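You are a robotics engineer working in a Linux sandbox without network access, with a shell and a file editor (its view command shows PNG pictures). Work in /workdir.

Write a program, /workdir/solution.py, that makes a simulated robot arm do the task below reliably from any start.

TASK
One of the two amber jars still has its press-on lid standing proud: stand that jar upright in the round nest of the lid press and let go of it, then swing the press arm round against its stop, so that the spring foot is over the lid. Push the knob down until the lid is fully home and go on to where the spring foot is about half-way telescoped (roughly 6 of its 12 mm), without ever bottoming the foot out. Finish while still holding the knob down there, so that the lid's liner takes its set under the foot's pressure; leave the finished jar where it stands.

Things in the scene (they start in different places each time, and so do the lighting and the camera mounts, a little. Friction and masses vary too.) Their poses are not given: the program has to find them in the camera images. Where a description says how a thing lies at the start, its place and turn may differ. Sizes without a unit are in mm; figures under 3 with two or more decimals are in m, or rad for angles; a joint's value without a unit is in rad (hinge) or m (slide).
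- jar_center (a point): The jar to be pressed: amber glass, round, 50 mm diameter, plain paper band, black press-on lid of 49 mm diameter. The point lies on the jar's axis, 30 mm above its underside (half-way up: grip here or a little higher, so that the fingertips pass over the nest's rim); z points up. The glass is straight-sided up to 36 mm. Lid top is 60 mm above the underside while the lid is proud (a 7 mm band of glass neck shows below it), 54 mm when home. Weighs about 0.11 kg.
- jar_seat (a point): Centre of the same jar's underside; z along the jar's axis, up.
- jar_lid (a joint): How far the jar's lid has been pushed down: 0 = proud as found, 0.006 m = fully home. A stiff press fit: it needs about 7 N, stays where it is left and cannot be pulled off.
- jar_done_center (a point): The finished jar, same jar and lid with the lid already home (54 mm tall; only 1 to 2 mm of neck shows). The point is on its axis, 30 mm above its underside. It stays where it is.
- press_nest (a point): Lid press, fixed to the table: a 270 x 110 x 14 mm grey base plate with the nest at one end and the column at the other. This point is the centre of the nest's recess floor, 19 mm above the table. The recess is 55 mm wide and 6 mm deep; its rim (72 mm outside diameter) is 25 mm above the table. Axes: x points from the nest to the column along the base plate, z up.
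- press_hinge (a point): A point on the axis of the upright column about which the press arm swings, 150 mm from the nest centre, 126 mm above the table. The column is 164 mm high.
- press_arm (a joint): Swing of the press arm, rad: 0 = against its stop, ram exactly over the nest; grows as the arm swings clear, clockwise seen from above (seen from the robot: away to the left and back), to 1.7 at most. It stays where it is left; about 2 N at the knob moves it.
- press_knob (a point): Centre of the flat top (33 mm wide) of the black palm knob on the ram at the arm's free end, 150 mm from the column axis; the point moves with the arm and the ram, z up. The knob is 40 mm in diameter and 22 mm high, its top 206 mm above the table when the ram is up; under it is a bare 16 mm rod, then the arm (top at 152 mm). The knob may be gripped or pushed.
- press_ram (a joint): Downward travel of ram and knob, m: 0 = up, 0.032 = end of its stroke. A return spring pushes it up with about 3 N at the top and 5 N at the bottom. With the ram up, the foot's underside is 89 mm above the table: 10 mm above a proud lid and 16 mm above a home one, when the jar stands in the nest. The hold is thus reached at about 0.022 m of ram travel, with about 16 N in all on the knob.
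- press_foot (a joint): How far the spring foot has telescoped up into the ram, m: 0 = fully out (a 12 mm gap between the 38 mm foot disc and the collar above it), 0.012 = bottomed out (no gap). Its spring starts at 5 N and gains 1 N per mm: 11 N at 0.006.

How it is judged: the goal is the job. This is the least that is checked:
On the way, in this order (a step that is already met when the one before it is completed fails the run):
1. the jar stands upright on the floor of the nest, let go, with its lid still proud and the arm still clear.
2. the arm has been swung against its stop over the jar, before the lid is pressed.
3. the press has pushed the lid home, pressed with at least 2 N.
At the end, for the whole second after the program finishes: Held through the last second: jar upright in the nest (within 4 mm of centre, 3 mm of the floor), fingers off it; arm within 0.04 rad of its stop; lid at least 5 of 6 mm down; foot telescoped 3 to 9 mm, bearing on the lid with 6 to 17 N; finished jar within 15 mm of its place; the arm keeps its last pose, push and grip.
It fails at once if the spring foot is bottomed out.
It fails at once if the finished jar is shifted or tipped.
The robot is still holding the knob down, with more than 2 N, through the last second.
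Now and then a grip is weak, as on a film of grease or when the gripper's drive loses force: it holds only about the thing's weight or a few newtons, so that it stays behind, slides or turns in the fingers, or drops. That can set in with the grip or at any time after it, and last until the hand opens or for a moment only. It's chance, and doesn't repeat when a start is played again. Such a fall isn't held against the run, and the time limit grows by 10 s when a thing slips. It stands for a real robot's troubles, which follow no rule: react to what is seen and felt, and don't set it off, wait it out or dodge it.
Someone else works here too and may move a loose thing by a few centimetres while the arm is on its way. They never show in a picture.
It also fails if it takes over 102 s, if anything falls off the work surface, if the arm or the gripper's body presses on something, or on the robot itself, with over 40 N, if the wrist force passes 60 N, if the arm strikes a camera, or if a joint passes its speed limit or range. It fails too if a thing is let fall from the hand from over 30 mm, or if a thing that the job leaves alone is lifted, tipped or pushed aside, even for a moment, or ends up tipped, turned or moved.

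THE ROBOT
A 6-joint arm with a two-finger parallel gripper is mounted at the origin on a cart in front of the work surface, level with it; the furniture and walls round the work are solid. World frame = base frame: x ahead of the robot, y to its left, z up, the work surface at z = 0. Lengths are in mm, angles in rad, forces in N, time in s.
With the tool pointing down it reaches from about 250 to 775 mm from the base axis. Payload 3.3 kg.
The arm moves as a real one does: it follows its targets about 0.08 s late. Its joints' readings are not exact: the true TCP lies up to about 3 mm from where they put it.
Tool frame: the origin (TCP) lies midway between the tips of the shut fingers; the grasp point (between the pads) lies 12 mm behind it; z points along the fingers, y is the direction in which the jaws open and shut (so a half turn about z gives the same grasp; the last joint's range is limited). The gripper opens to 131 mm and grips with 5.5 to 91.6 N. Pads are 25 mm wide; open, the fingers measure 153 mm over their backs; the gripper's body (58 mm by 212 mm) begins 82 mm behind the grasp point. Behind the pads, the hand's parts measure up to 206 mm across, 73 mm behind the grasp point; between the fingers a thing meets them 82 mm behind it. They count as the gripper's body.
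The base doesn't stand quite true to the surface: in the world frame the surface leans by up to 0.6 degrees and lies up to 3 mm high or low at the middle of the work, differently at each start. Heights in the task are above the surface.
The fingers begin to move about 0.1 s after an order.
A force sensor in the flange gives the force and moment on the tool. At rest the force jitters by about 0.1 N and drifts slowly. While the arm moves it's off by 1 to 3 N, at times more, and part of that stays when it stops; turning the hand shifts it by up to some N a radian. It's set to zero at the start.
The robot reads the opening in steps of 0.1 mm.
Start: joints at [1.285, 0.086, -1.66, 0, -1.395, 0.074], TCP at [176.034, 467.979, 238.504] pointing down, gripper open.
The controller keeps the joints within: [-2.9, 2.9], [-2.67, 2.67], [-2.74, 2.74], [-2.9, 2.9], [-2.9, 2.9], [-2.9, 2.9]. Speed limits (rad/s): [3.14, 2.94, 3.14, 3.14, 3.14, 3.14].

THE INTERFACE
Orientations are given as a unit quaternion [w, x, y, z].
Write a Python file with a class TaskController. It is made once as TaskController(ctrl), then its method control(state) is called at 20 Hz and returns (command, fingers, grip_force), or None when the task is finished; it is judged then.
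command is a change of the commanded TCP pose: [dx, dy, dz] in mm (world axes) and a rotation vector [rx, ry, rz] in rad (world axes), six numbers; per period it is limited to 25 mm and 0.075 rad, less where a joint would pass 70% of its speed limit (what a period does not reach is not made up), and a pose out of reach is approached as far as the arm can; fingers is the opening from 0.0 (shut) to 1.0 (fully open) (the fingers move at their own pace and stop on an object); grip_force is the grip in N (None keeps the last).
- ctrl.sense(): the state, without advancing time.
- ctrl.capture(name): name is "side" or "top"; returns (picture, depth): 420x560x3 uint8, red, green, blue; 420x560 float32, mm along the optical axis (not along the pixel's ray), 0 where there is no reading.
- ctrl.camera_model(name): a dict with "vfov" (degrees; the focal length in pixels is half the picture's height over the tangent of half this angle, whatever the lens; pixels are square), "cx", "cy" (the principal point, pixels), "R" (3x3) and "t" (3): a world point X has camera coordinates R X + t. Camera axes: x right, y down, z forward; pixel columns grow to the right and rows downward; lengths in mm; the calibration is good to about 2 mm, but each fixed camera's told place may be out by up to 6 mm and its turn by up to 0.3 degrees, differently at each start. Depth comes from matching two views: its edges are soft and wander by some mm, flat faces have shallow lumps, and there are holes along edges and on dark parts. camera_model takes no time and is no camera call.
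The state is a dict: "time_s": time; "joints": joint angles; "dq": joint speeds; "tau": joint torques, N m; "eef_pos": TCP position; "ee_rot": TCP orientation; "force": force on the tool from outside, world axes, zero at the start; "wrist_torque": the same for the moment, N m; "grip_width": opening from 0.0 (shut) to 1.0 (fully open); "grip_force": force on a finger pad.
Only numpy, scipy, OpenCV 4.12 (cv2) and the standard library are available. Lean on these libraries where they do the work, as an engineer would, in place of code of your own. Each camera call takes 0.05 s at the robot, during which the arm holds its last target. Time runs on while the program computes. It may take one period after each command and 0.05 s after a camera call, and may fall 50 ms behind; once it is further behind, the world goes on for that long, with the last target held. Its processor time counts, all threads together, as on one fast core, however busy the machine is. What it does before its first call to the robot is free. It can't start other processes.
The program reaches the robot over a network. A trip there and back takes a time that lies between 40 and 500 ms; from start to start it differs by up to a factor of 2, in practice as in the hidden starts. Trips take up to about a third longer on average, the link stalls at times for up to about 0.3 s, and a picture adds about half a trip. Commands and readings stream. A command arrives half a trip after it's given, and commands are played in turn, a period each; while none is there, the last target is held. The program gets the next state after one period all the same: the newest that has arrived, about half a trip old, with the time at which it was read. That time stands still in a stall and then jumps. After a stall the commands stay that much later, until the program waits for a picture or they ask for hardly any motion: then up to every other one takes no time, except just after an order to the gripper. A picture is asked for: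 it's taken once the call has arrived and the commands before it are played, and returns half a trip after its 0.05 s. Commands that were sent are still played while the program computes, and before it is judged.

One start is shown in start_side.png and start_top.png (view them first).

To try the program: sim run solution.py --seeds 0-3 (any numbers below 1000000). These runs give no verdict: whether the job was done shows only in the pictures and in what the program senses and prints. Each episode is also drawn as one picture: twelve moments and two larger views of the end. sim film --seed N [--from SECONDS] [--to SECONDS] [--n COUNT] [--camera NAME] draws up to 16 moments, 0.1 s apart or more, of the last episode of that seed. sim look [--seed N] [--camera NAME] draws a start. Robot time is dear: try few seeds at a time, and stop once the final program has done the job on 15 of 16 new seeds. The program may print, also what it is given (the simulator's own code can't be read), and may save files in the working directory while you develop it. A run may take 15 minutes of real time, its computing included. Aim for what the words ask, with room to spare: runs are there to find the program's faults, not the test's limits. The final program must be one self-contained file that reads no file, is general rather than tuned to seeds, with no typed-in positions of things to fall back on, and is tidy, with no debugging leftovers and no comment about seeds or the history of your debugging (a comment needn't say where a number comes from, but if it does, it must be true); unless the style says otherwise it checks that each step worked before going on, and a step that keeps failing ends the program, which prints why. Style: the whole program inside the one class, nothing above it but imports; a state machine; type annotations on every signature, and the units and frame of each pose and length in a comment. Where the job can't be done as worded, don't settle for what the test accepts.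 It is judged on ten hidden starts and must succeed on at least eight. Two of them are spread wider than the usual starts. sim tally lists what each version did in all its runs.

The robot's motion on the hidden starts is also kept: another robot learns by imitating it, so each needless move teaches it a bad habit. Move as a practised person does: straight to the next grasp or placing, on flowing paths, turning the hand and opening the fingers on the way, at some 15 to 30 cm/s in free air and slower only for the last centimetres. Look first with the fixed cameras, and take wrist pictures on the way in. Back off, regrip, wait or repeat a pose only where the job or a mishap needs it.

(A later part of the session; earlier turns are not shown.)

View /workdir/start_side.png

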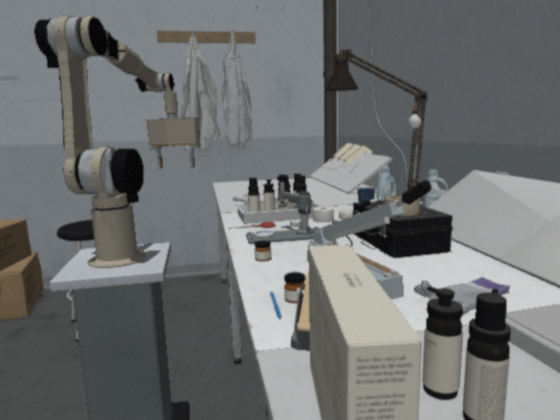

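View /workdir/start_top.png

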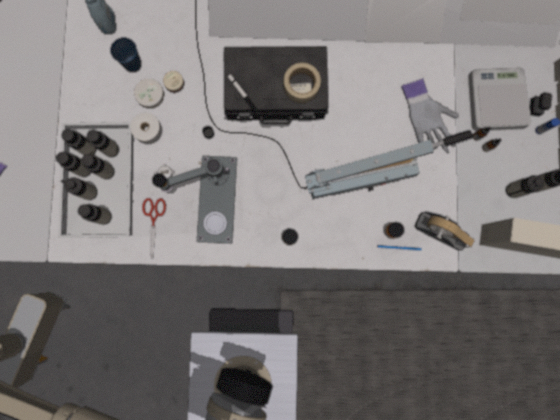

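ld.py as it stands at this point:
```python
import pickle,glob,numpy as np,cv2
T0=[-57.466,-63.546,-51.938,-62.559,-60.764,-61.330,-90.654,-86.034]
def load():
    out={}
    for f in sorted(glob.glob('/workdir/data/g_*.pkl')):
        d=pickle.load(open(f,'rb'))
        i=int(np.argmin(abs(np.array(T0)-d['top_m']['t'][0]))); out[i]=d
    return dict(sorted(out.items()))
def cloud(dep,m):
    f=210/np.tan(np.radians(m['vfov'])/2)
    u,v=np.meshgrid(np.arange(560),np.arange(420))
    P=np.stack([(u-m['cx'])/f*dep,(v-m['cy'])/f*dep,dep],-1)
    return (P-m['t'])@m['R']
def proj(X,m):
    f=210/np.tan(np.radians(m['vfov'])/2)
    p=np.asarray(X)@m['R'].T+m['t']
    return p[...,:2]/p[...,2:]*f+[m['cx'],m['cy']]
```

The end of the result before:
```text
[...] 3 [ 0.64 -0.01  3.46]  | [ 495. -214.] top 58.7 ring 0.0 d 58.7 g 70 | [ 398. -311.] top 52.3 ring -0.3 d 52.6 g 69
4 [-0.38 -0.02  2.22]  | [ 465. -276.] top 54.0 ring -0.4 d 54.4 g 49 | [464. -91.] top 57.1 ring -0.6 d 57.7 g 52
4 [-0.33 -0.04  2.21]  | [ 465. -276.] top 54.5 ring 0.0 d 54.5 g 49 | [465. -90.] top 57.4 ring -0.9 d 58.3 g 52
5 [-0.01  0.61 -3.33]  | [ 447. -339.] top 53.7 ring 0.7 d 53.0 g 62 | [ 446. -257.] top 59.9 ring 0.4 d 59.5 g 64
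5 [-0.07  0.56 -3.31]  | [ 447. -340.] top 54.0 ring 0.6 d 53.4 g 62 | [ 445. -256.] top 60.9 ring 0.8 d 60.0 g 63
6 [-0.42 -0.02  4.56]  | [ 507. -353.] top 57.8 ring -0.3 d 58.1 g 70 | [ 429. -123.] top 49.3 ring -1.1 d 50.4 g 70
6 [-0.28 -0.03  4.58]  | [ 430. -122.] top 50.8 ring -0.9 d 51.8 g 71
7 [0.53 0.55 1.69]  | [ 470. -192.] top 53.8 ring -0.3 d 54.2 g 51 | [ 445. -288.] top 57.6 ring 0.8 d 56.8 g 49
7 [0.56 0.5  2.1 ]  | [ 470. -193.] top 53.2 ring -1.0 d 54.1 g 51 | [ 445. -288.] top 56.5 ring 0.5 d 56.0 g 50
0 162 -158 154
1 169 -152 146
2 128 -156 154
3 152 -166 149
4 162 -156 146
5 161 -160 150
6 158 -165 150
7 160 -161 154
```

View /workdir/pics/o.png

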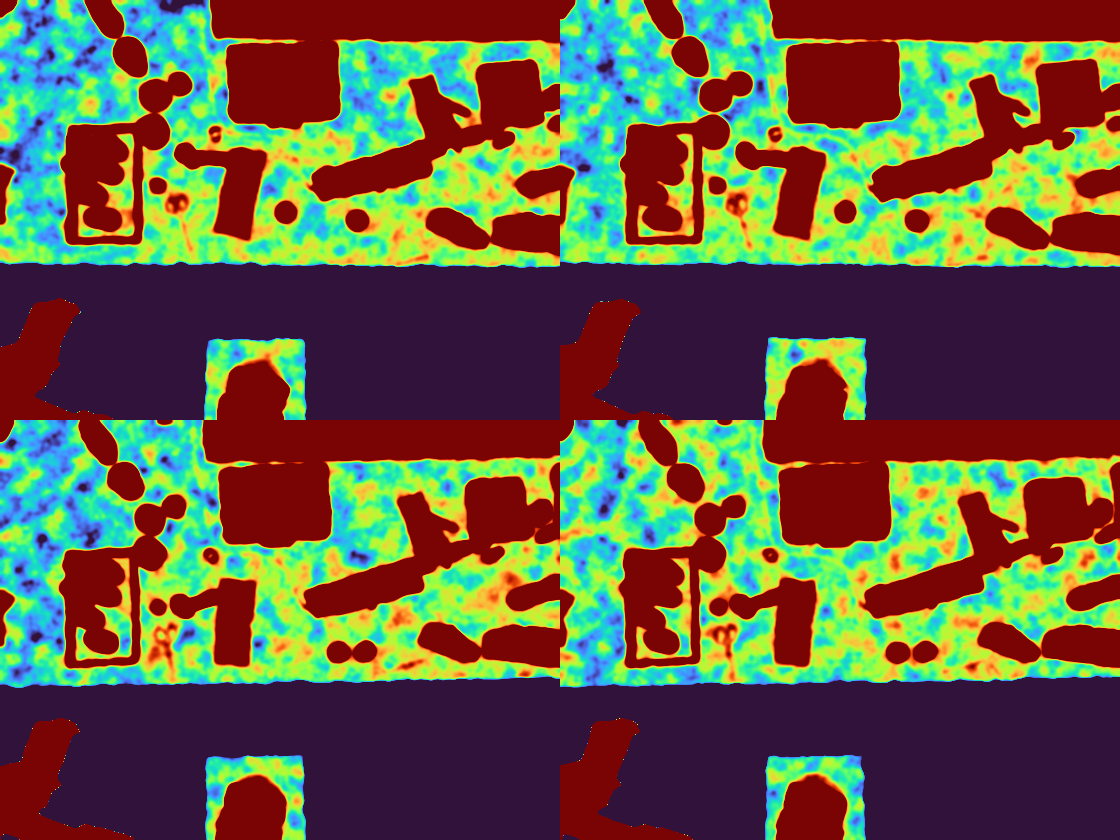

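```bash
cd /workdir; cat > ex1.py <<'E'
import numpy as np, pickle, time
from scipy.spatial.transform import Rotation as R
class TaskController:
    def __init__(s, ctrl):
        s.c=ctrl; s.g=s.run(); s.log=[]; s.shots=[]
    def control(s, st):
        s.st=st
        try: out=next(s.g)
        except StopIteration:
            pickle.dump(dict(log=s.log,shots=s.shots,top=s.c.camera_model('top'),side=s.c.camera_model('side')),open('/workdir/data/e_%d.pkl'%abs(s.c.camera_model('top')['t'][0]*1000),'wb')); return None
        s.log.append((st,s.p.copy(),s.f)); return out
    def move(s,p,yaw,T):
        p0,y0=s.p.copy(),s.y; n=int(T*20)
        for i in range(1,n+1):
            u=i/n; u=u*u*(3-2*u); q=p0+(np.array(p)-p0)*u; y=y0+(yaw-y0)*u
            c=np.r_[q-s.p,0,0,y-s.y]; s.p,s.y=q,y
            yield c,s.f,None
    def wait(s,n):
        for i in range(n): yield np.zeros(6),s.f,None
    def shot(s):
        d={n:s.c.capture(n) for n in('top','side')}; d['st']=s.c.sense(); d['p']=s.p.copy(); d['y']=s.y; s.shots.append(d)
    def run(s):
        s.p=np.array([176.034, 467.979, 238.504]); s.y=1.211; s.f=1.
        s.shot()
        s.f=.7
        for p,y,T in [((370,-150,110),0,3.5),((400,-250,110),-.8,1.2),((400,-150,110),-1.57,1.2),((400,0,110),.8,2.5),((390,80,90),.8,1)]:
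            yield from s.move(p,y,T); yield from s.wait(3); s.shot()
        s.f=0
        yield from s.move((360,-40,70),0,1.2)
        yield from s.move((360,-40,10),0,.8); yield from s.wait(8); s.shot()
        f0=s.st['force'][2]
        while s.st['force'][2]-f0<3 and s.p[2]>-10: yield from s.move(s.p-[0,0,.15],0,.05)
        yield from s.wait(15)
        yield from s.move(s.p+[1.5,0,0],0,.5); yield from s.wait(10)
        yield from s.move(s.p+[0,0,10],0,.5); yield from s.wait(10)
E
sim run ex1.py --seeds 3; ls data pics
```

```text
seed 3: ran (25.76 s)
  peaks (forces smoothed over 0.04 s; joint_speed as a share of its limit): {'wrist_N': 56.5, 'joint_speed': 0.39}; upsets: ['jar was moved 25 mm at 3.1 s']
seed 3 drawn, picture: /workdir/pics/film_9_3.png
1 run
data:
e_62559.pkl
g_1799219147956.pkl
g_1799219148553.pkl
g_1799219148567.pkl
g_1799219148569.pkl
g_1799219156750.pkl
g_1799219157279.pkl
g_1799219157500.pkl
g_1799219157599.pkl

pics:
all_side.png
all_top.png
film_9_3.png
o.png
z_side.png
z_top.png
```

```bash
cd /workdir; cat > v3.py <<'E'
from ld import *
np.set_printoptions(precision=2,suppress=True,linewidth=160)
d=pickle.load(open('data/e_62559.pkl','rb'))
L=d['log']
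for i,(st,p,f) in enumerate(L):
    if (i<240 and i%8==0) or (i>240 and (p[2]<4 and i%2==0)or i%12==0): print(i,'%.2f'%st['time_s'],p,st['eef_pos'],st['force'],st['wrist_torque'],'%.3f'%st['grip_width'])
A=[];B=[]
for s in d['shots'][1:]:
    u,v=proj(s['p']+[0,0,100],d['top']).astype(int)
    A.append(cv2.resize(s['top'][0][v-60:v+60,u-60:u+60,::-1],None,fx=5,fy=5,interpolation=cv2.INTER_CUBIC))
    u,v=proj(s['p']+[0,0,70],d['side']).astype(int)
    B.append(cv2.resize(s['side'][0][v-60:v+60,u-60:u+60,::-1],None,fx=5,fy=5,interpolation=cv2.INTER_CUBIC))
    print(s['p'],s['st']['eef_pos'],s['st']['time_s'])
cv2.imwrite('pics/h_top.png',np.vstack([np.hstack(A[:3]),np.hstack(A[3:])]))
cv2.imwrite('pics/h_side.png',np.vstack([np.hstack(B[:3]),np.hstack(B[3:])]))
E
python3 v3.py
```

View /workdir/pics/h_top.png

View /workdir/pics/h_side.png

View /workdir/pics/film_9_3.png

```text
0 0.00 [176.15 467.6  238.43] [175.93 467.78 238.07] [0. 0. 0.] [-0.01  0.    0.01] 1.000
8 0.88 [184.83 439.96 232.68] [176.29 464.7  237.21] [-0.22  0.95 -0.32] [ 0.03  0.02 -0.  ] 0.807
12 1.08 [193.62 411.95 226.85] [181.26 449.16 234.16] [-0.11 -0.11 -1.46] [ 0.03  0.01 -0.01] 0.701
16 1.28 [204.8  376.34 219.45] [189.39 424.58 229.53] [ 0.29  0.22 -0.55] [0.03 0.02 0.  ] 0.700
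24 1.69 [232.58 287.81 201.04] [211.25 354.51 214.95] [1.63 1.03 1.11] [0.02 0.01 0.01] 0.700
32 2.09 [264.71 185.45 179.75] [240.32 261.39 195.7 ] [-0.32 -0.51  0.3 ] [-0.  0. -0.] 0.700
36 2.29 [281.32 132.53 168.75] [256.37 210.11 185.08] [ 1.49 -0.24  0.16] [-0. -0. -0.] 0.700
40 2.49 [297.71  80.31 157.89] [272.9  157.5  174.19] [-0.78 -1.43 -1.  ] [-0.01  0.01  0.  ] 0.700
48 2.88 [328.1  -16.52 137.76] [304.93  58.05 155.42] [ 0.25 -1.91 -1.11] [-0.01  0.01 -0.01] 0.700
56 3.27 [352.42 -93.97 121.65] [330.42 -33.97 133.65] [ 0.43 -0.86 -0.7 ] [-0.02 -0.01 -0.01] 0.700
60 3.48 [ 361.21 -121.98  115.83] [343.7  -76.2  124.93] [ 0.15 -0.48  0.21] [-0.02 -0.   -0.  ] 0.700
64 3.69 [ 367.17 -140.99  111.87] [ 354.12 -109.27  118.1 ] [ 0.66 -0.75  0.06] [-0.03 -0.01 -0.01] 0.700
72 4.08 [ 370. -150.  110.] [ 368.06 -146.01  110.73] [-0.31 -1.6  -0.14] [-0.04 -0.01 -0.  ] 0.700
80 5.08 [ 377.78 -175.93  110.  ] [ 370.83 -151.88  110.34] [ 1.1  -1.17 -0.31] [0.04 0.02 0.01] 0.700
84 5.28 [ 385. -200.  110.] [ 375.16 -165.86  110.33] [ 0.37 -0.96 -0.94] [0.03 0.02 0.01] 0.700
88 5.47 [ 392.22 -224.07  110.  ] [ 381.47 -187.04  110.25] [-0.5  -0.48 -1.09] [-0.01  0.01 -0.  ] 0.700
96 5.88 [ 400. -250.  110.] [ 396.94 -235.49  110.  ] [-0.98 -0.24 -0.71] [-0.02  0.   -0.02] 0.700
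104 6.83 [ 400.   -238.79  110.  ] [ 400.21 -250.26  109.79] [-0.58 -1.33  0.13] [-0.03 -0.    0.  ] 0.700
108 7.03 [ 400.   -218.36  110.  ] [ 400.32 -246.56  110.25] [-0.06 -3.13 -0.58] [-0.06  0.   -0.  ] 0.700
112 7.22 [ 400.   -193.76  110.  ] [ 399.61 -230.87  110.25] [ 0.5  -1.63 -0.85] [ 0.   -0.01 -0.02] 0.700
120 7.64 [ 400.  -154.3  110. ] [ 398.84 -184.5   110.52] [-1.   -2.35 -0.08] [-0.03 -0.01 -0.01] 0.700
128 8.58 [ 400.  -149.3  110. ] [ 399.87 -150.09  110.06] [-1.12 -1.91 -0.54] [-0.01 -0.   -0.01] 0.700
132 8.78 [ 400.   -144.04  110.  ] [ 399.98 -149.87  110.04] [-1.31 -1.63 -0.62] [-0.02 -0.   -0.01] 0.700
136 8.95 [ 400.  -134.4  110. ] [ 399.98 -147.62  109.96] [-0.75 -2.11 -0.17] [-0.02  0.02 -0.02] 0.700
144 9.38 [ 400.   -105.68  110.  ] [ 399.96 -127.86  109.98] [-1.63 -2.36 -0.57] [-0.03 -0.   -0.01] 0.700
152 9.78 [400.  -70.5 110. ] [400.11 -96.77 110.03] [-0.81 -1.66 -0.  ] [-0.02 -0.   -0.03] 0.700
156 9.98 [400.  -52.8 110. ] [400.23 -79.04 110.03] [ 0.11 -2.83 -2.04] [-0.02  0.01 -0.01] 0.700
160 10.18 [400.   -36.25 110.  ] [400.34 -61.83 110.06] [-0.78 -1.52 -0.42] [-0.02 -0.01 -0.03] 0.700
168 10.58 [400.   -10.29 110.  ] [400.49 -28.23 110.05] [ 0.79 -0.84 -0.94] [-0.01  0.   -0.01] 0.700
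176 10.98 [400.   0. 110.] [400.55  -5.59 110.06] [ 0.54 -1.15 -0.54] [ 0.01 -0.01  0.  ] 0.700
180 11.18 [399.93   0.58 109.86] [400.53  -0.43 110.05] [ 0.56  0.27 -0.41] [ 0.01 -0.    0.01] 0.700
184 11.94 [398.44  12.5  106.88] [400.54   0.21 110.05] [-0.32 -0.69 -0.58] [-0.01  0.   -0.01] 0.700
192 12.32 [392.82  57.46  95.63] [396.48  23.09 105.01] [ 0.63 -0.17  0.01] [ 0.03 -0.01 -0.01] 0.700
200 12.72 [390.  80.  90.] [391.48  66.92  93.55] [ 0.68  0.68 -0.16] [ 0.01  0.01 -0.01] 0.700
204 13.50 [389.41  77.64  89.61] [389.88  80.34  89.89] [ 0.28 -0.75 -0.77] [-0.02 -0.   -0.02] 0.700
208 13.70 [385.31  61.25  86.88] [389.81  80.32  89.79] [ 0.24 -0.3  -0.34] [ 0.02 -0.02  0.  ] 0.700
216 14.09 [371.28   5.14  77.52] [381.55  50.45  83.39] [-1.17  0.24 -0.22] [ 0.05 -0.02 -0.  ] 0.094
224 14.51 [360.59 -37.64  70.39] [366.53  -9.19  73.58] [-0.37 -0.03 -0.42] [-0.02  0.   -0.02] 0.004
228 14.71 [360.   -40.    67.42] [360.95 -31.23  69.9 ] [-0.51 -1.23 -0.3 ] [-0.04  0.   -0.01] 0.004
232 14.91 [360.   -40.    51.02] [359.36 -40.02  68.94] [-0.28 -1.34 -0.08] [-0.04  0.01 -0.01] 0.004
240 15.32 [360.   -40.    12.58] [360.5  -40.08  54.02] [-0.53 -1.05  1.32] [-0.01  0.01 -0.01] 0.004
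252 16.48 [360.  -40.    9.7] [359.41 -40.07   9.34] [ 0.06 -1.35  0.28] [-0.01  0.   -0.02] 0.004
264 17.05 [360.  -40.    7.9] [360.87 -40.08   9.74] [-0.16 -0.89 -0.06] [-0.01  0.01 -0.  ] 0.004
276 17.68 [360.  -40.    6.1] [360.09 -40.08   7.07] [ 0.41 -1.08  0.15] [-0.01 -0.01 -0.  ] 0.004
288 18.27 [360.  -40.    4.3] [360.02 -40.07   5.22] [ 0.49 -1.34  0.19] [-0.01 -0.01 -0.01] 0.004
290 18.38 [360. -40.   4.] [360.01 -40.08   4.92] [ 0.71 -1.2   0.07] [-0.01 -0.01 -0.02] 0.004
292 18.47 [360.  -40.    3.7] [360.02 -40.08   4.64] [ 0.44 -1.44 -0.08] [-0.02 -0.02 -0.02] 0.004
294 18.58 [360.  -40.    3.4] [360.01 -40.09   4.29] [ 0.68 -1.65 -0.35] [-0.01 -0.   -0.01] 0.004
296 18.68 [360.  -40.    3.1] [359.99 -40.08   3.98] [ 0.49 -1.18 -0.23] [-0.02 -0.01 -0.01] 0.004
298 18.78 [360.  -40.    2.8] [360.01 -40.07   3.68] [ 0.52 -1.25 -0.34] [-0.02  0.   -0.01] 0.004
300 18.88 [360.  -40.    2.5] [360.   -40.08   3.38] [ 0.64 -1.   -0.34] [-0.01 -0.01 -0.  ] 0.004
302 18.98 [360.  -40.    2.2] [360.01 -39.98   3.08] [ 0.28 -1.    0.07] [-0.01  0.   -0.02] 0.004
304 19.07 [360.  -40.    1.9] [359.98 -39.96   2.81] [ 0.53 -1.25 -0.38] [-0.01 -0.   -0.  ] 0.004
306 19.16 [360.  -40.    1.6] [360.   -39.96   2.55] [ 0.31 -1.2  -0.51] [ 0.   -0.   -0.01] 0.004
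308 19.28 [360.  -40.    1.3] [359.99 -39.97   2.17] [ 0.12 -1.42 -0.03] [-0.   -0.01 -0.02] 0.004
310 19.38 [360. -40.   1.] [359.99 -39.96   1.87] [ 0.17 -1.51  0.04] [-0.01  0.   -0.02] 0.004
312 19.48 [360.  -40.    0.7] [360.   -39.95   1.57] [ 0.2  -1.45 -0.07] [-0.02 -0.02 -0.01] 0.004
314 19.58 [360.  -40.    0.4] [359.99 -39.96   1.27] [ 0.25 -1.29 -0.14] [-0.02  0.   -0.01] 0.004
316 19.68 [360.  -40.    0.1] [359.98 -39.97   0.96] [ 0.34 -1.18  0.28] [-0.01 -0.02 -0.  ] 0.004
318 19.75 [360.  -40.   -0.2] [359.99 -39.97   0.77] [ 0.25 -1.19  0.17] [-0.01 -0.01 -0.01] 0.004
320 19.88 [360.  -40.   -0.5] [360.   -39.97   0.38] [ 0.39 -1.1  -0.02] [-0.   -0.01  0.  ] 0.004
322 19.97 [360.  -40.   -0.8] [359.99 -39.97   0.11] [-0.07 -1.02  0.32] [-0.02 -0.01 -0.  ] 0.004
324 20.07 [360.  -40.   -1.1] [360.01 -39.97  -0.2 ] [ 0.16 -0.61  0.01] [ 0.   -0.02 -0.01] 0.004
326 20.18 [360.  -40.   -1.4] [359.99 -39.97  -0.52] [ 0.15 -1.46 -0.09] [-0.01 -0.01 -0.01] 0.004
328 20.28 [360.  -40.   -1.7] [360.   -39.96  -0.83] [ 0.18 -1.24 -0.16] [-0. -0.  0.] 0.004
330 20.38 [360. -40.  -2.] [359.98 -39.96  -1.14] [-0.12 -1.14 -0.31] [ 0.01  0.   -0.02] 0.004
332 20.47 [360.  -40.   -2.3] [359.99 -39.96  -1.38] [-0.02 -1.12 -0.2 ] [-0.  0.  0.] 0.004
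334 20.57 [360.  -40.   -2.6] [360.   -39.95  -1.7 ] [ 0.07 -1.3  -0.17] [-0.01 -0.01  0.  ] 0.004
336 20.68 [360.  -40.   -2.9] [359.98 -39.97  -2.03] [ 0.05 -1.29 -0.17] [-0.01 -0.   -0.02] 0.004
338 20.78 [360.  -40.   -3.2] [359.99 -39.96  -2.33] [-0.09 -1.5  -0.09] [-0.01 -0.   -0.01] 0.004
340 20.88 [360.  -40.   -3.5] [359.99 -39.96  -2.61] [ 0.26 -0.98  0.08] [-0.01 -0.01 -0.  ] 0.004
342 20.98 [360.  -40.   -3.8] [359.98 -39.97  -2.93] [ 0.24 -1.1  -0.13] [-0.01 -0.01 -0.01] 0.004
344 21.07 [360.  -40.   -4.1] [360.   -39.95  -3.2 ] [ 0.04 -1.11 -0.04] [-0.01 -0.   -0.02] 0.004
346 21.17 [360.  -40.   -4.4] [359.99 -39.97  -3.48] [ 0.21 -1.21  0.02] [-0.02 -0.01 -0.  ] 0.004
348 21.27 [360.  -40.   -4.7] [360.   -39.97  -3.8 ] [ 0.2  -1.22 -0.19] [-0.   -0.   -0.01] 0.004
350 21.38 [360. -40.  -5.] [360.   -39.96  -4.1 ] [ 0.08 -1.5   0.08] [-0.    0.   -0.01] 0.004
352 21.48 [360.  -40.   -5.3] [360.   -39.96  -4.42] [ 0.13 -1.2   1.82] [ 0.    0.07 -0.01] 0.004
354 21.58 [360.  -40.   -5.3] [360.   -39.97  -4.47] [-0.67 -0.54 10.9 ] [ 0.15  0.18 -0.01] 0.004
356 21.68 [360.  -40.   -5.3] [360.01 -39.96  -4.5 ] [-2.49 -0.08 16.99] [ 0.26  0.48 -0.  ] 0.004
358 21.78 [360.  -40.   -5.3] [360.01 -39.96  -4.52] [-3.88  0.29 22.81] [ 0.35  0.79 -0.02] 0.004
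360 21.88 [360.  -40.   -5.3] [360.   -39.97  -4.52] [-3.54  0.36 22.92] [ 0.36  0.8  -0.  ] 0.004
362 21.97 [360.  -40.   -5.3] [360.   -39.96  -4.52] [-3.65  0.37 22.92] [ 0.35  0.8  -0.01] 0.004
364 22.07 [360.  -40.   -5.3] [360.   -39.97  -4.52] [-3.89  0.19 22.8 ] [ 0.36  0.8  -0.02] 0.004
366 22.17 [360.  -40.   -5.3] [359.99 -39.97  -4.53] [-3.81  0.21 22.79] [ 0.36  0.8  -0.02] 0.004
368 22.27 [360.04 -40.    -5.3 ] [359.99 -39.97  -4.53] [-3.83  0.16 22.78] [ 0.37  0.78 -0.01] 0.004
370 22.38 [360.32 -40.    -5.3 ] [360.   -39.97  -4.53] [-3.98  0.36 22.93] [ 0.34  0.81 -0.01] 0.004
372 22.48 [360.75 -40.    -5.3 ] [359.99 -39.97  -4.53] [-3.86  0.21 23.01] [0.35 0.8  0.  ] 0.004
374 22.58 [361.18 -40.    -5.3 ] [360.01 -39.97  -4.52] [-3.66  0.22 22.89] [ 0.36  0.79 -0.  ] 0.004
376 22.68 [361.46 -40.    -5.3 ] [360.   -39.97  -4.57] [-4.49  1.1  33.73] [0.54 0.9  0.01] 0.004
378 22.78 [361.5 -40.   -5.3] [359.99 -39.97  -4.6 ] [-7.31  1.56 40.3 ] [ 0.65  1.58 -0.01] 0.004
380 22.88 [361.5 -40.   -5.3] [360.04 -39.96  -4.62] [-14.38   2.6   51.55] [ 0.84  3.13 -0.01] 0.004
382 22.98 [361.5 -40.   -5.3] [360.05 -39.97  -4.62] [-15.86   2.9   53.98] [0.87 3.45 0.  ] 0.004
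384 23.08 [361.5 -40.   -5.3] [360.06 -39.96  -4.62] [-15.94   2.69  54.03] [0.88 3.47 0.01] 0.004
386 23.18 [361.5 -40.   -5.3] [360.02 -39.97  -4.64] [-16.28   2.63  53.9 ] [ 0.88  3.48 -0.  ] 0.004
388 23.27 [361.5  -40.    -5.02] [360.04 -39.98  -4.63] [-15.99   2.74  53.87] [ 0.89  3.47 -0.  ] 0.004
390 23.38 [361.5  -40.    -3.14] [360.05 -39.98  -4.63] [-15.93   2.71  54.04] [ 0.88  3.46 -0.01] 0.004
392 23.47 [361.5 -40.   -0.3] [360.03 -39.97  -4.64] [-16.03   2.86  53.93] [0.89 3.48 0.  ] 0.004
394 23.57 [361.5  -40.     2.54] [360.04 -39.97  -4.62] [-13.69   2.59  50.11] [0.8  2.99 0.  ] 0.004
396 23.68 [361.5  -40.     4.42] [360.01 -39.97  -4.49] [-3.7   0.42 21.74] [ 0.36  0.83 -0.01] 0.004
[ 370. -150.  110.] [ 370.01 -150.    110.11] 4.725
[ 400. -250.  110.] [ 400.3  -250.3   109.77] 6.625
[ 400. -150.  110.] [ 399.82 -150.15  110.04] 8.5333
[400.   0. 110.] [400.53   0.21 110.05] 11.725
[390.  80.  90.] [389.87  80.32  89.87] 13.4667
[360. -40.  10.] [359.35 -40.07   9.25] 16.4083
```

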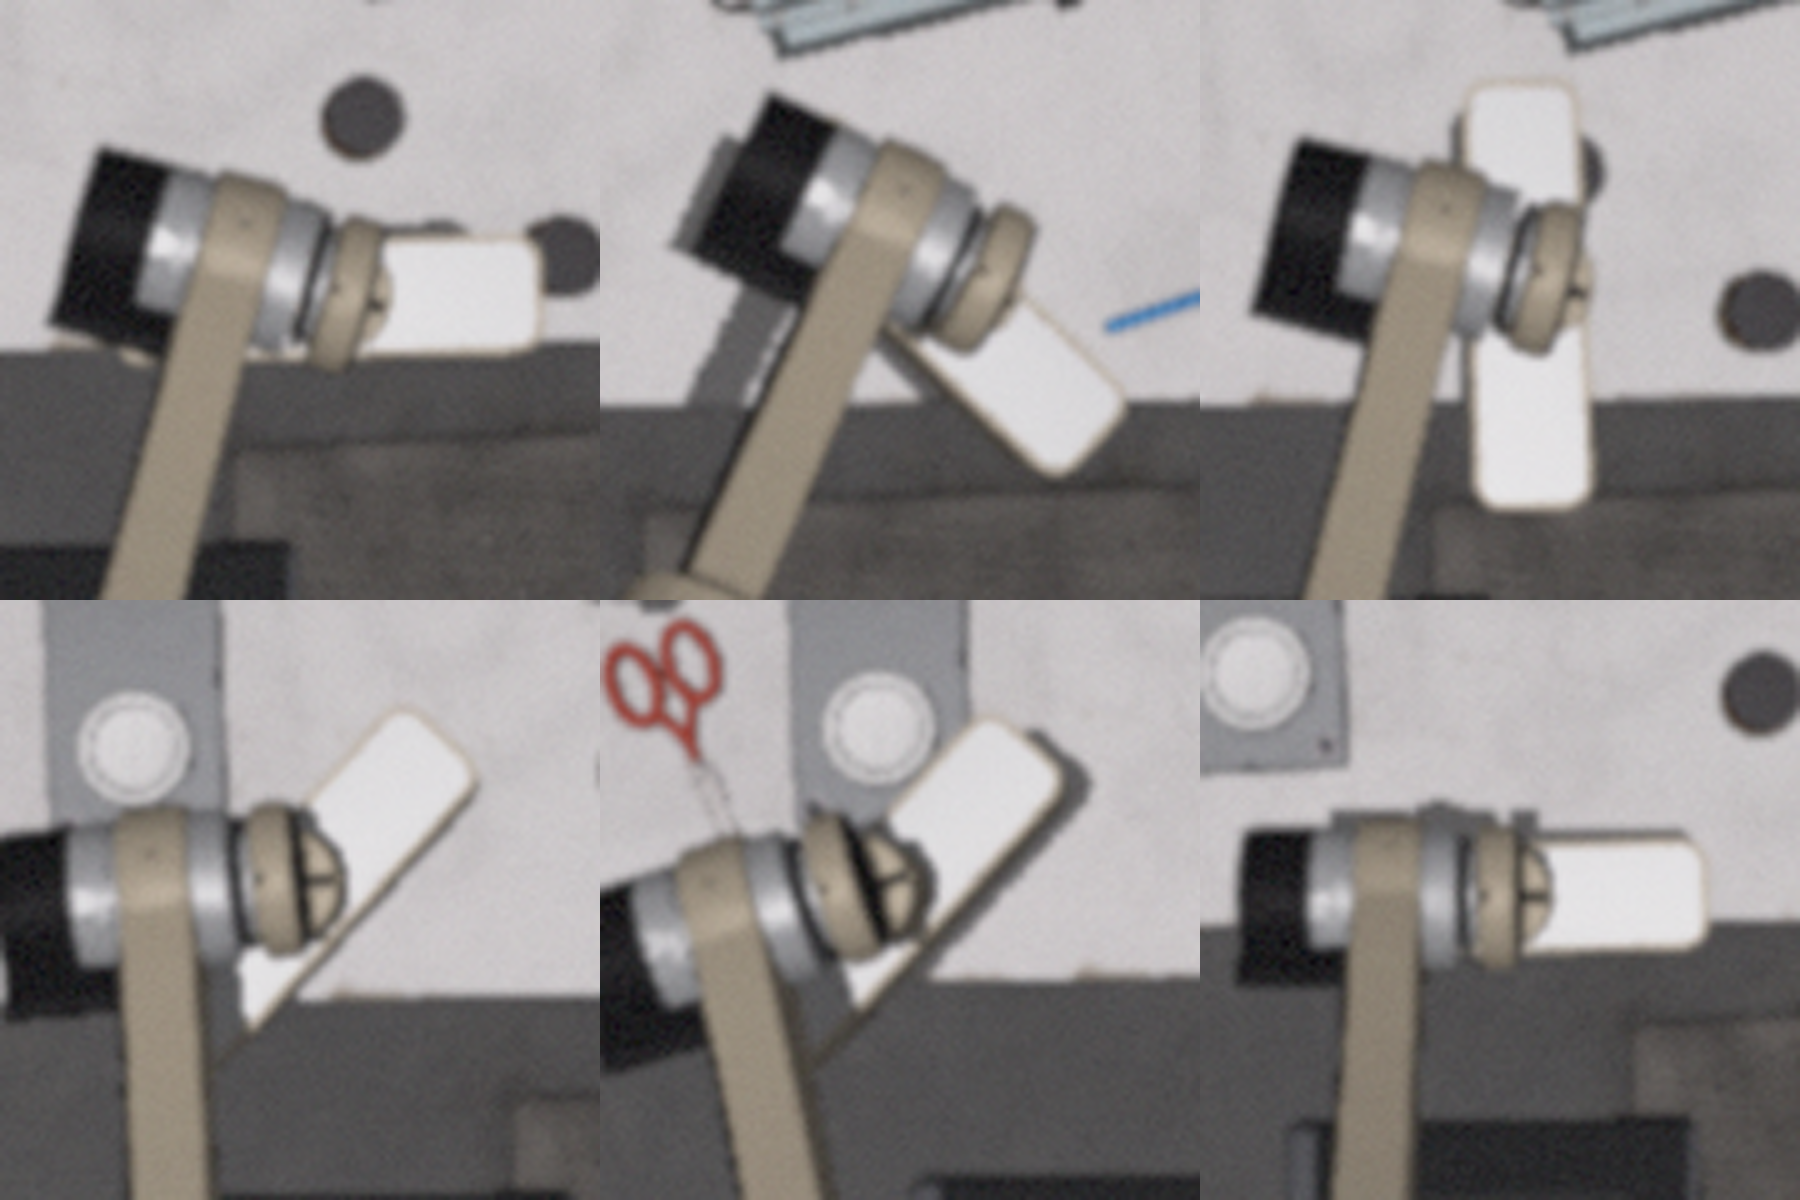

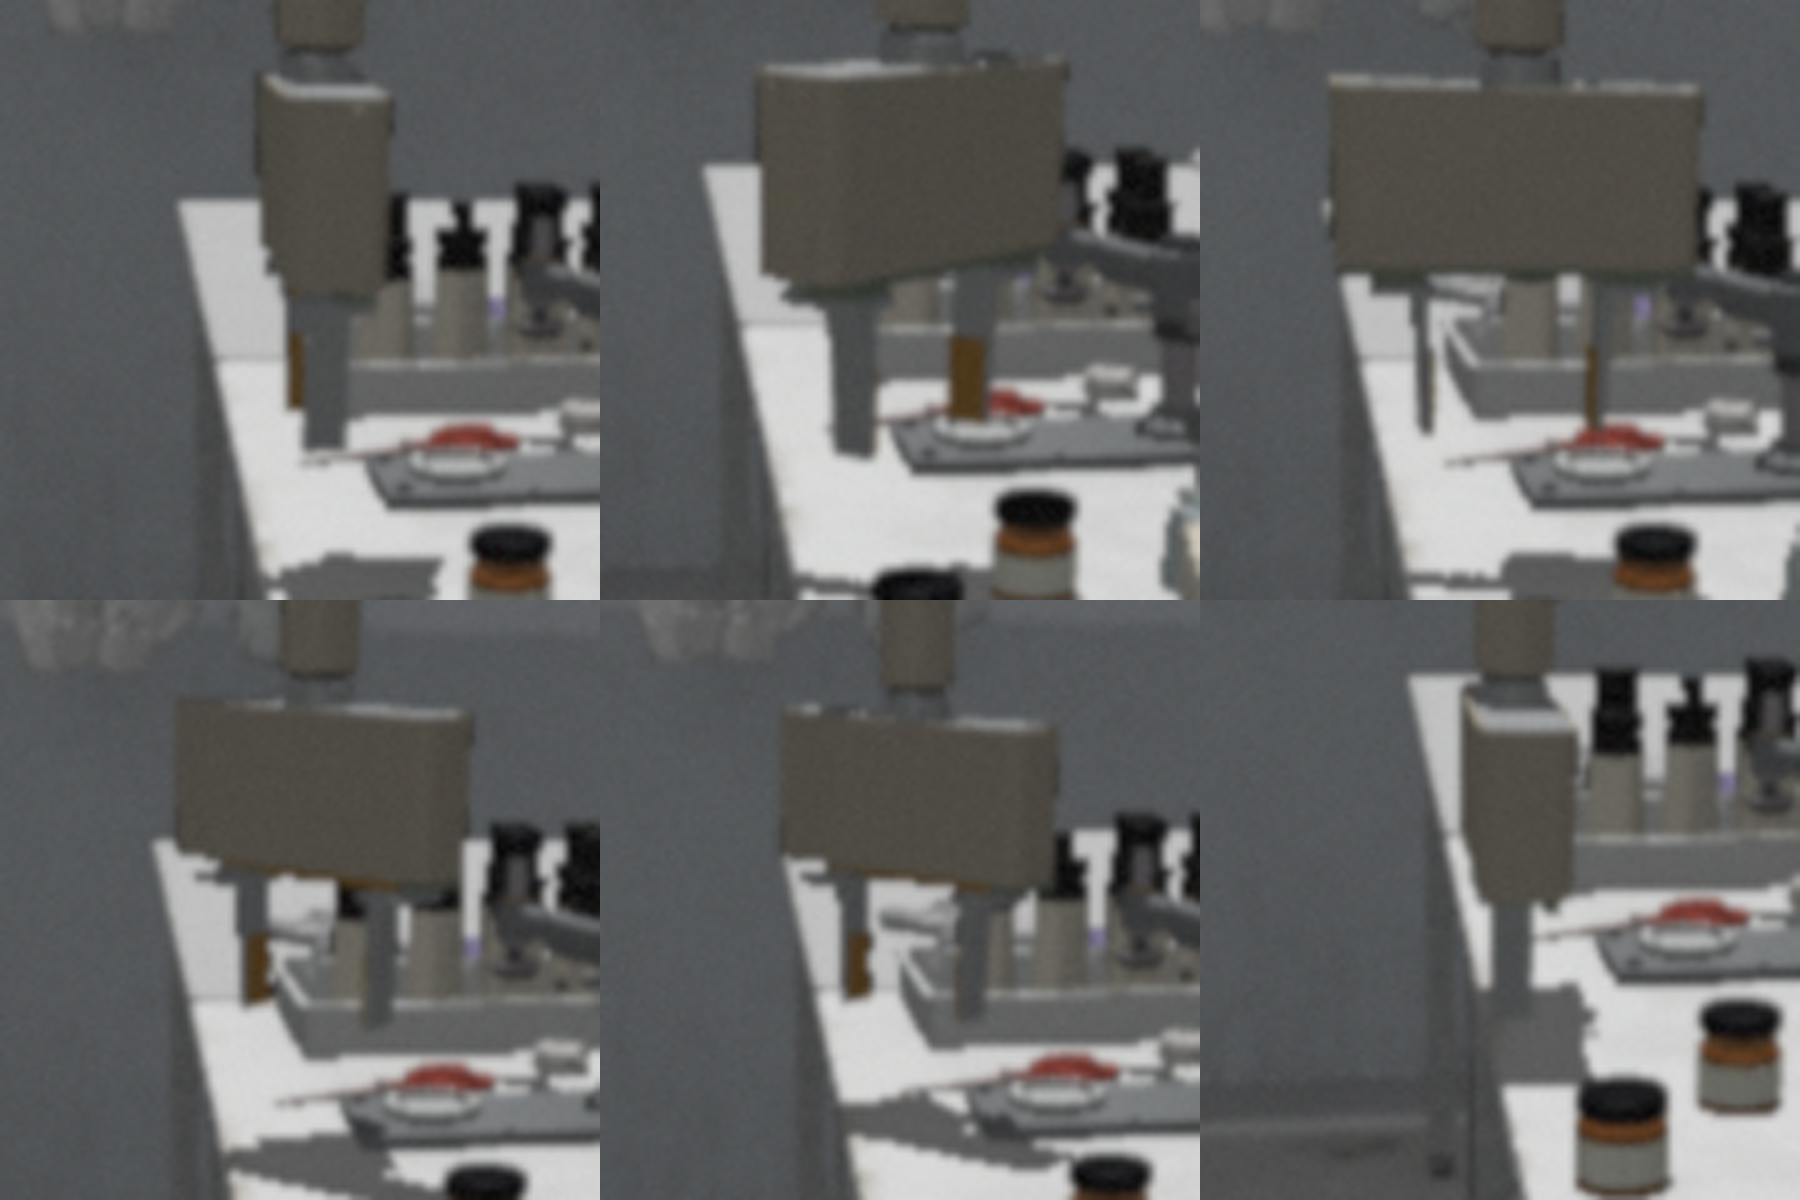

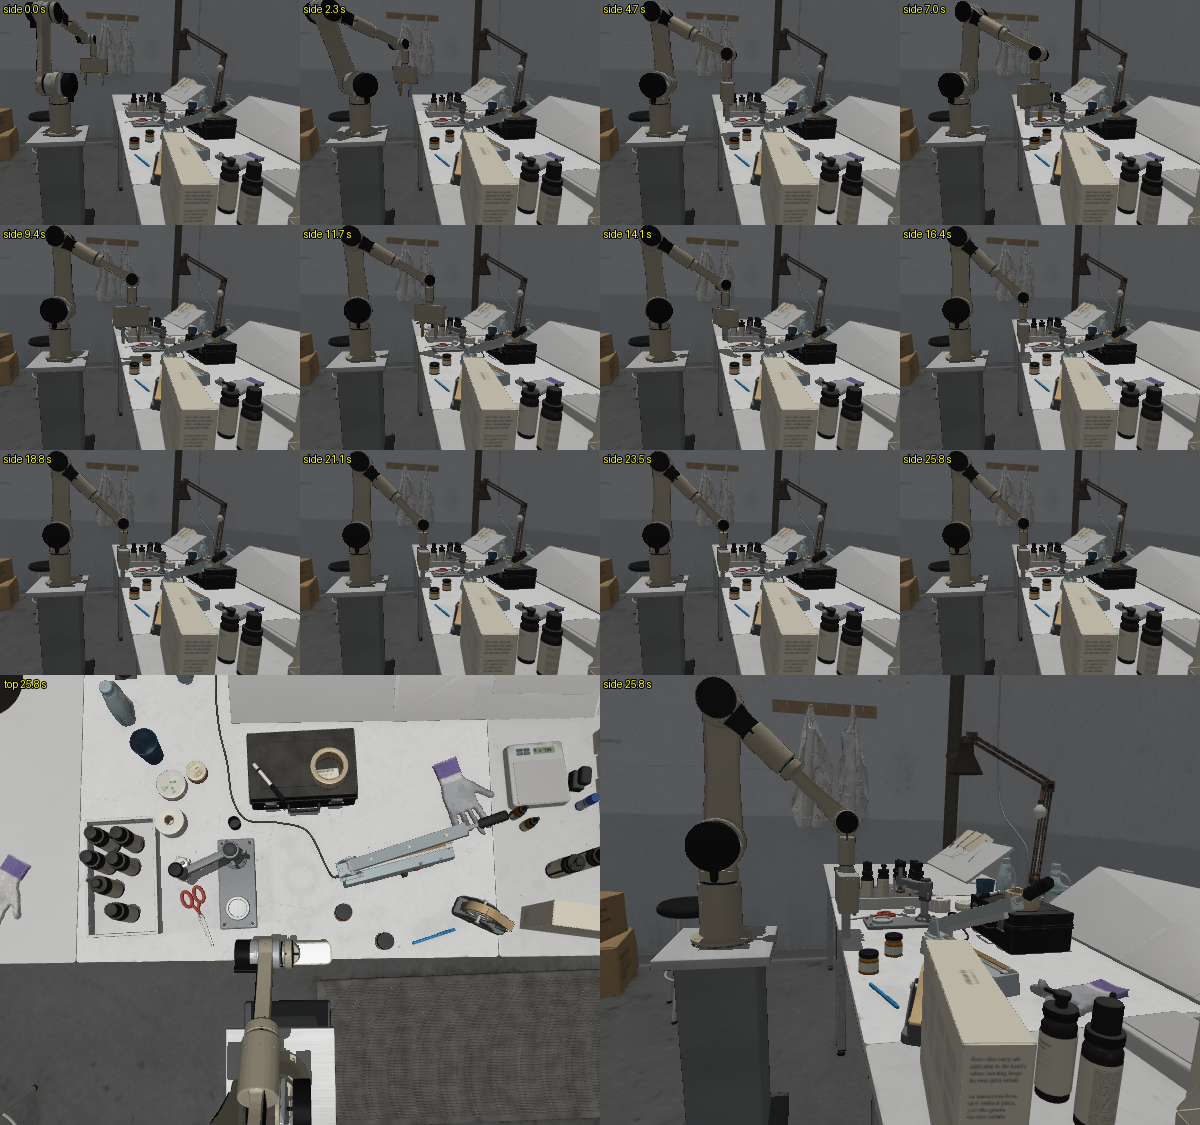

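```bash
cd /workdir; cat > v4.py <<'E'
from ld import *
from scipy import ndimage as ni
np.set_printoptions(precision=1,suppress=True,linewidth=220)
d=pickle.load(open('data/e_62559.pkl','rb')); m=d['top']
def plane(W,ok):
    k=ok&(W[...,0]>320)&(W[...,0]<750)&(abs(W[...,1])<450)&(abs(W[...,2])<25)
    P=W[k]; A=np.c_[P[:,:2],np.ones(len(P))]; w=np.ones(len(P),bool)
    for t in (12,9,8,8):
        c=np.linalg.lstsq(A[w],P[w,2],rcond=None)[0]; w=abs(A@c-P[:,2])<t
    return c
im,dep=d['shots'][0]['top']; c=plane(cloud(dep,m),dep>0); print(c, c@[360,-40,1])
out=[]
for s in d['shots'][1:]:
    im,dep=s['top']; W=cloud(dep,m); p=s['st']['eef_pos']; y=s['y']
    ex=np.array([np.cos(y),np.sin(y),0]); ey=np.array([np.sin(y),-np.cos(y),0])
    L=W-p; k=(abs(L@ex)<18)&(abs(L@ey)<92)&(abs(L@ey)>50)&(abs(L[...,2]-205)<25)&(im.mean(2)>200)
    H=np.median(L[...,2][k]); print(k.sum(),H)
    A,B=np.meshgrid(np.arange(-50,50,.25),np.arange(-125,125,.25),indexing='ij')
    uv=proj(p+A[...,None]*ex+B[...,None]*ey+[0,0,H],m).astype(np.float32)
    o=cv2.remap(im,uv[...,0],uv[...,1],cv2.INTER_CUBIC); out.append(o[...,::-1]); b=o[...,2].astype(float)
    for sg in (1,-1):
        pr=b[:,500+sg*300-40:500+sg*300+40].mean(1); g=ni.gaussian_filter1d(pr,2,order=1)
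        pl=b[140:260].mean(0); gl=ni.gaussian_filter1d(pl,2,order=1)
        print(sg,'sides',-50+.25*(50+g[50:140].argmax()),-50+.25*(260+g[260:350].argmin()),g[50:140].max().round(1),g[260:350].min().round(1),'end',-125+.25*((860+gl[860:960].argmin()) if sg>0 else 40+gl[40:140].argmax()))
cv2.imwrite('pics/o.png',np.vstack([np.hstack(out[i:i+2]) for i in(0,2,4)]))
E
python3 v4.py
```

View /workdir/pics/o.png

```text
[ 0.   0.  -1.7] 2.324940123475866
252 209.69681597398895
1 sides -25.0 29.0 5.3 -3.3 end 107.25
-1 sides -31.75 35.75 0.1 -2.4 end -90.25
253 210.80300764275404
1 sides -22.5 31.0 4.8 -2.3 end 105.25
-1 sides -33.75 26.5 1.5 -1.0 end -90.25
455 209.99804607037032
1 sides -21.5 32.5 5.6 -6.0 end 102.25
-1 sides -23.75 30.75 4.8 -3.8 end -104.0
242 209.22577806968923
1 sides -27.5 24.75 4.9 -2.5 end 105.25
-1 sides -29.25 35.0 0.7 -0.5 end -111.75
240 209.85071780834218
1 sides -28.5 26.0 5.2 -2.9 end 106.5
-1 sides -30.5 37.25 0.7 -0.2 end -109.25
210 208.67440841307985
1 sides -24.0 31.5 5.7 -4.8 end 106.75
-1 sides -21.75 33.0 0.9 -0.8 end -102.5
```

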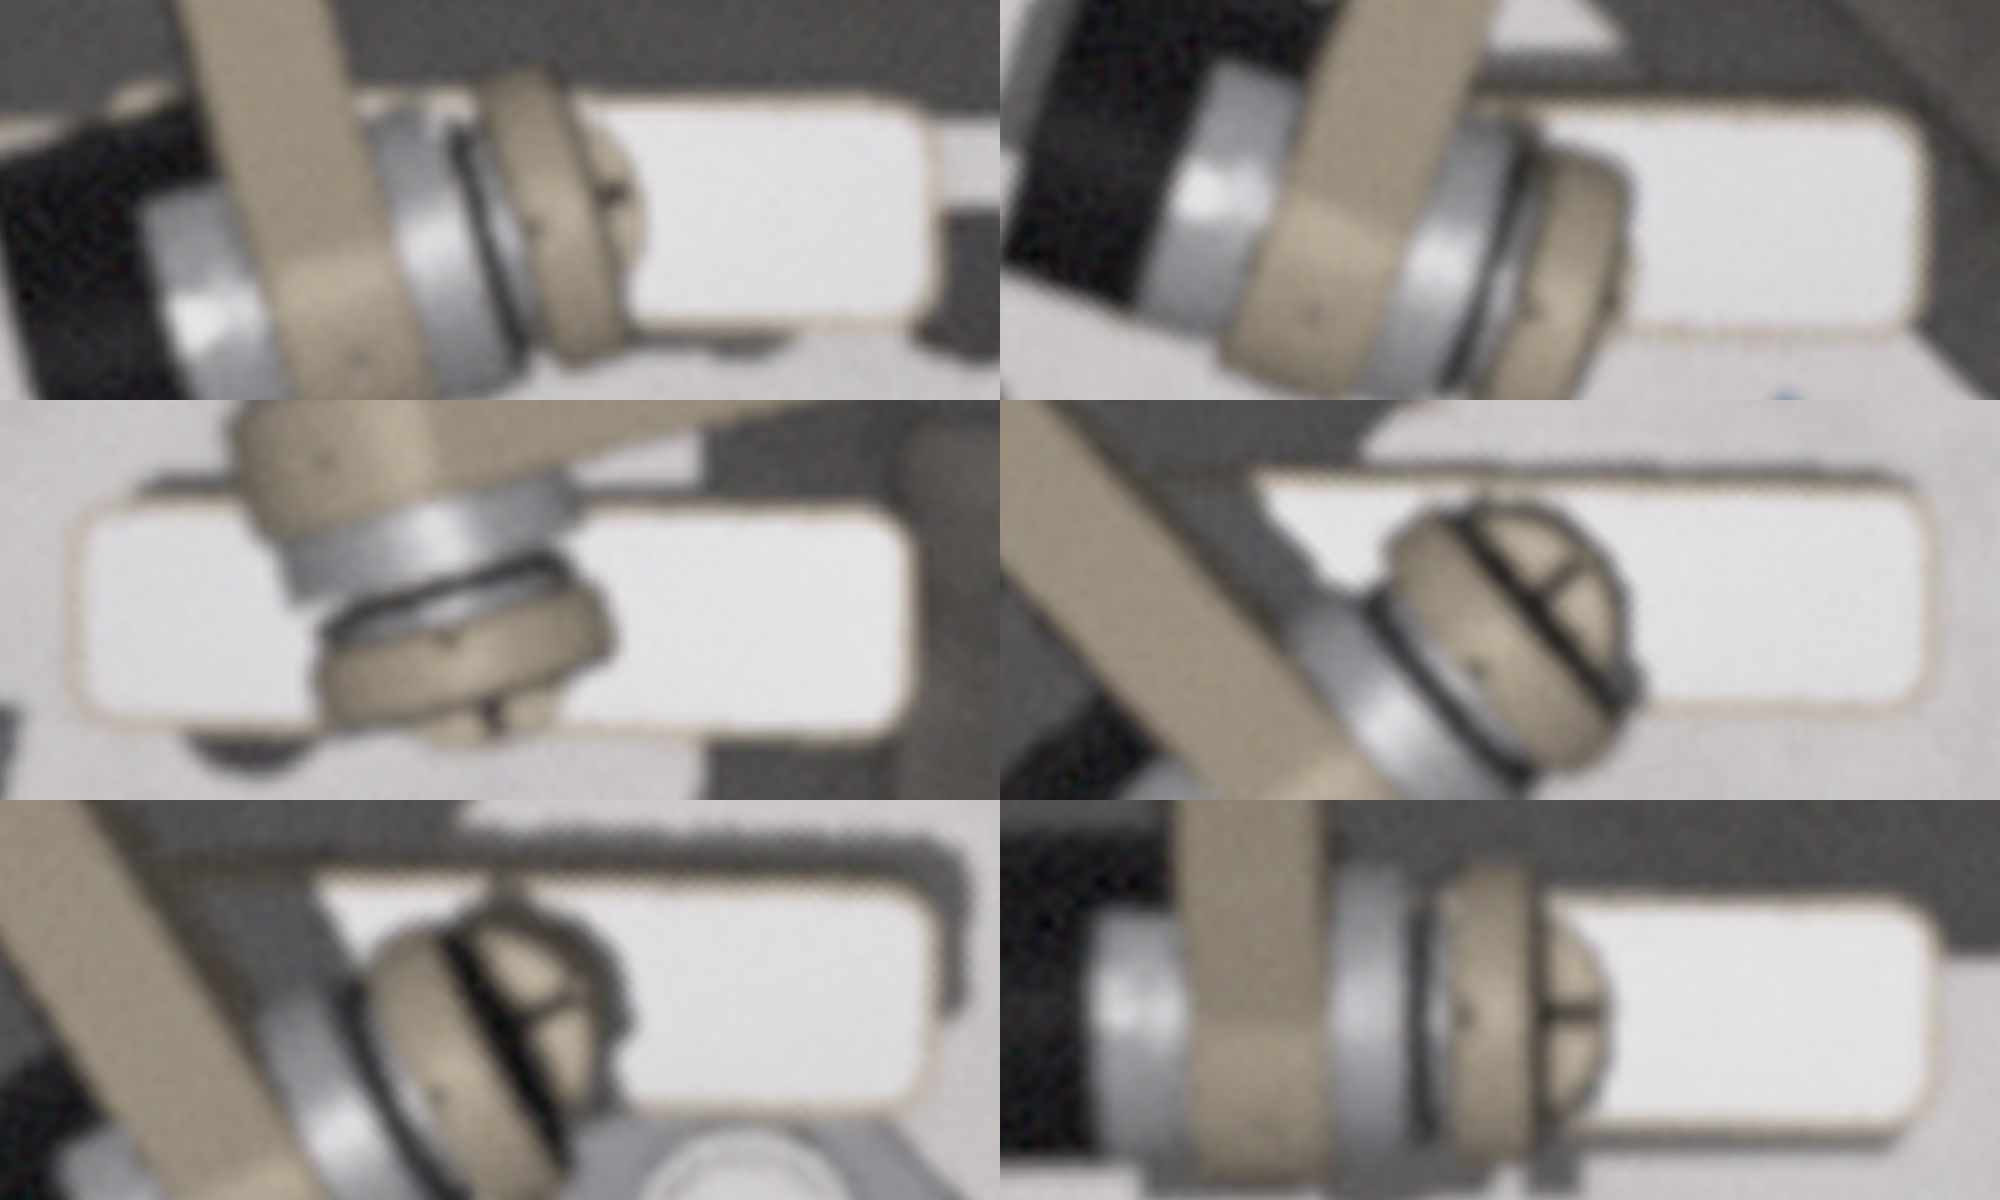

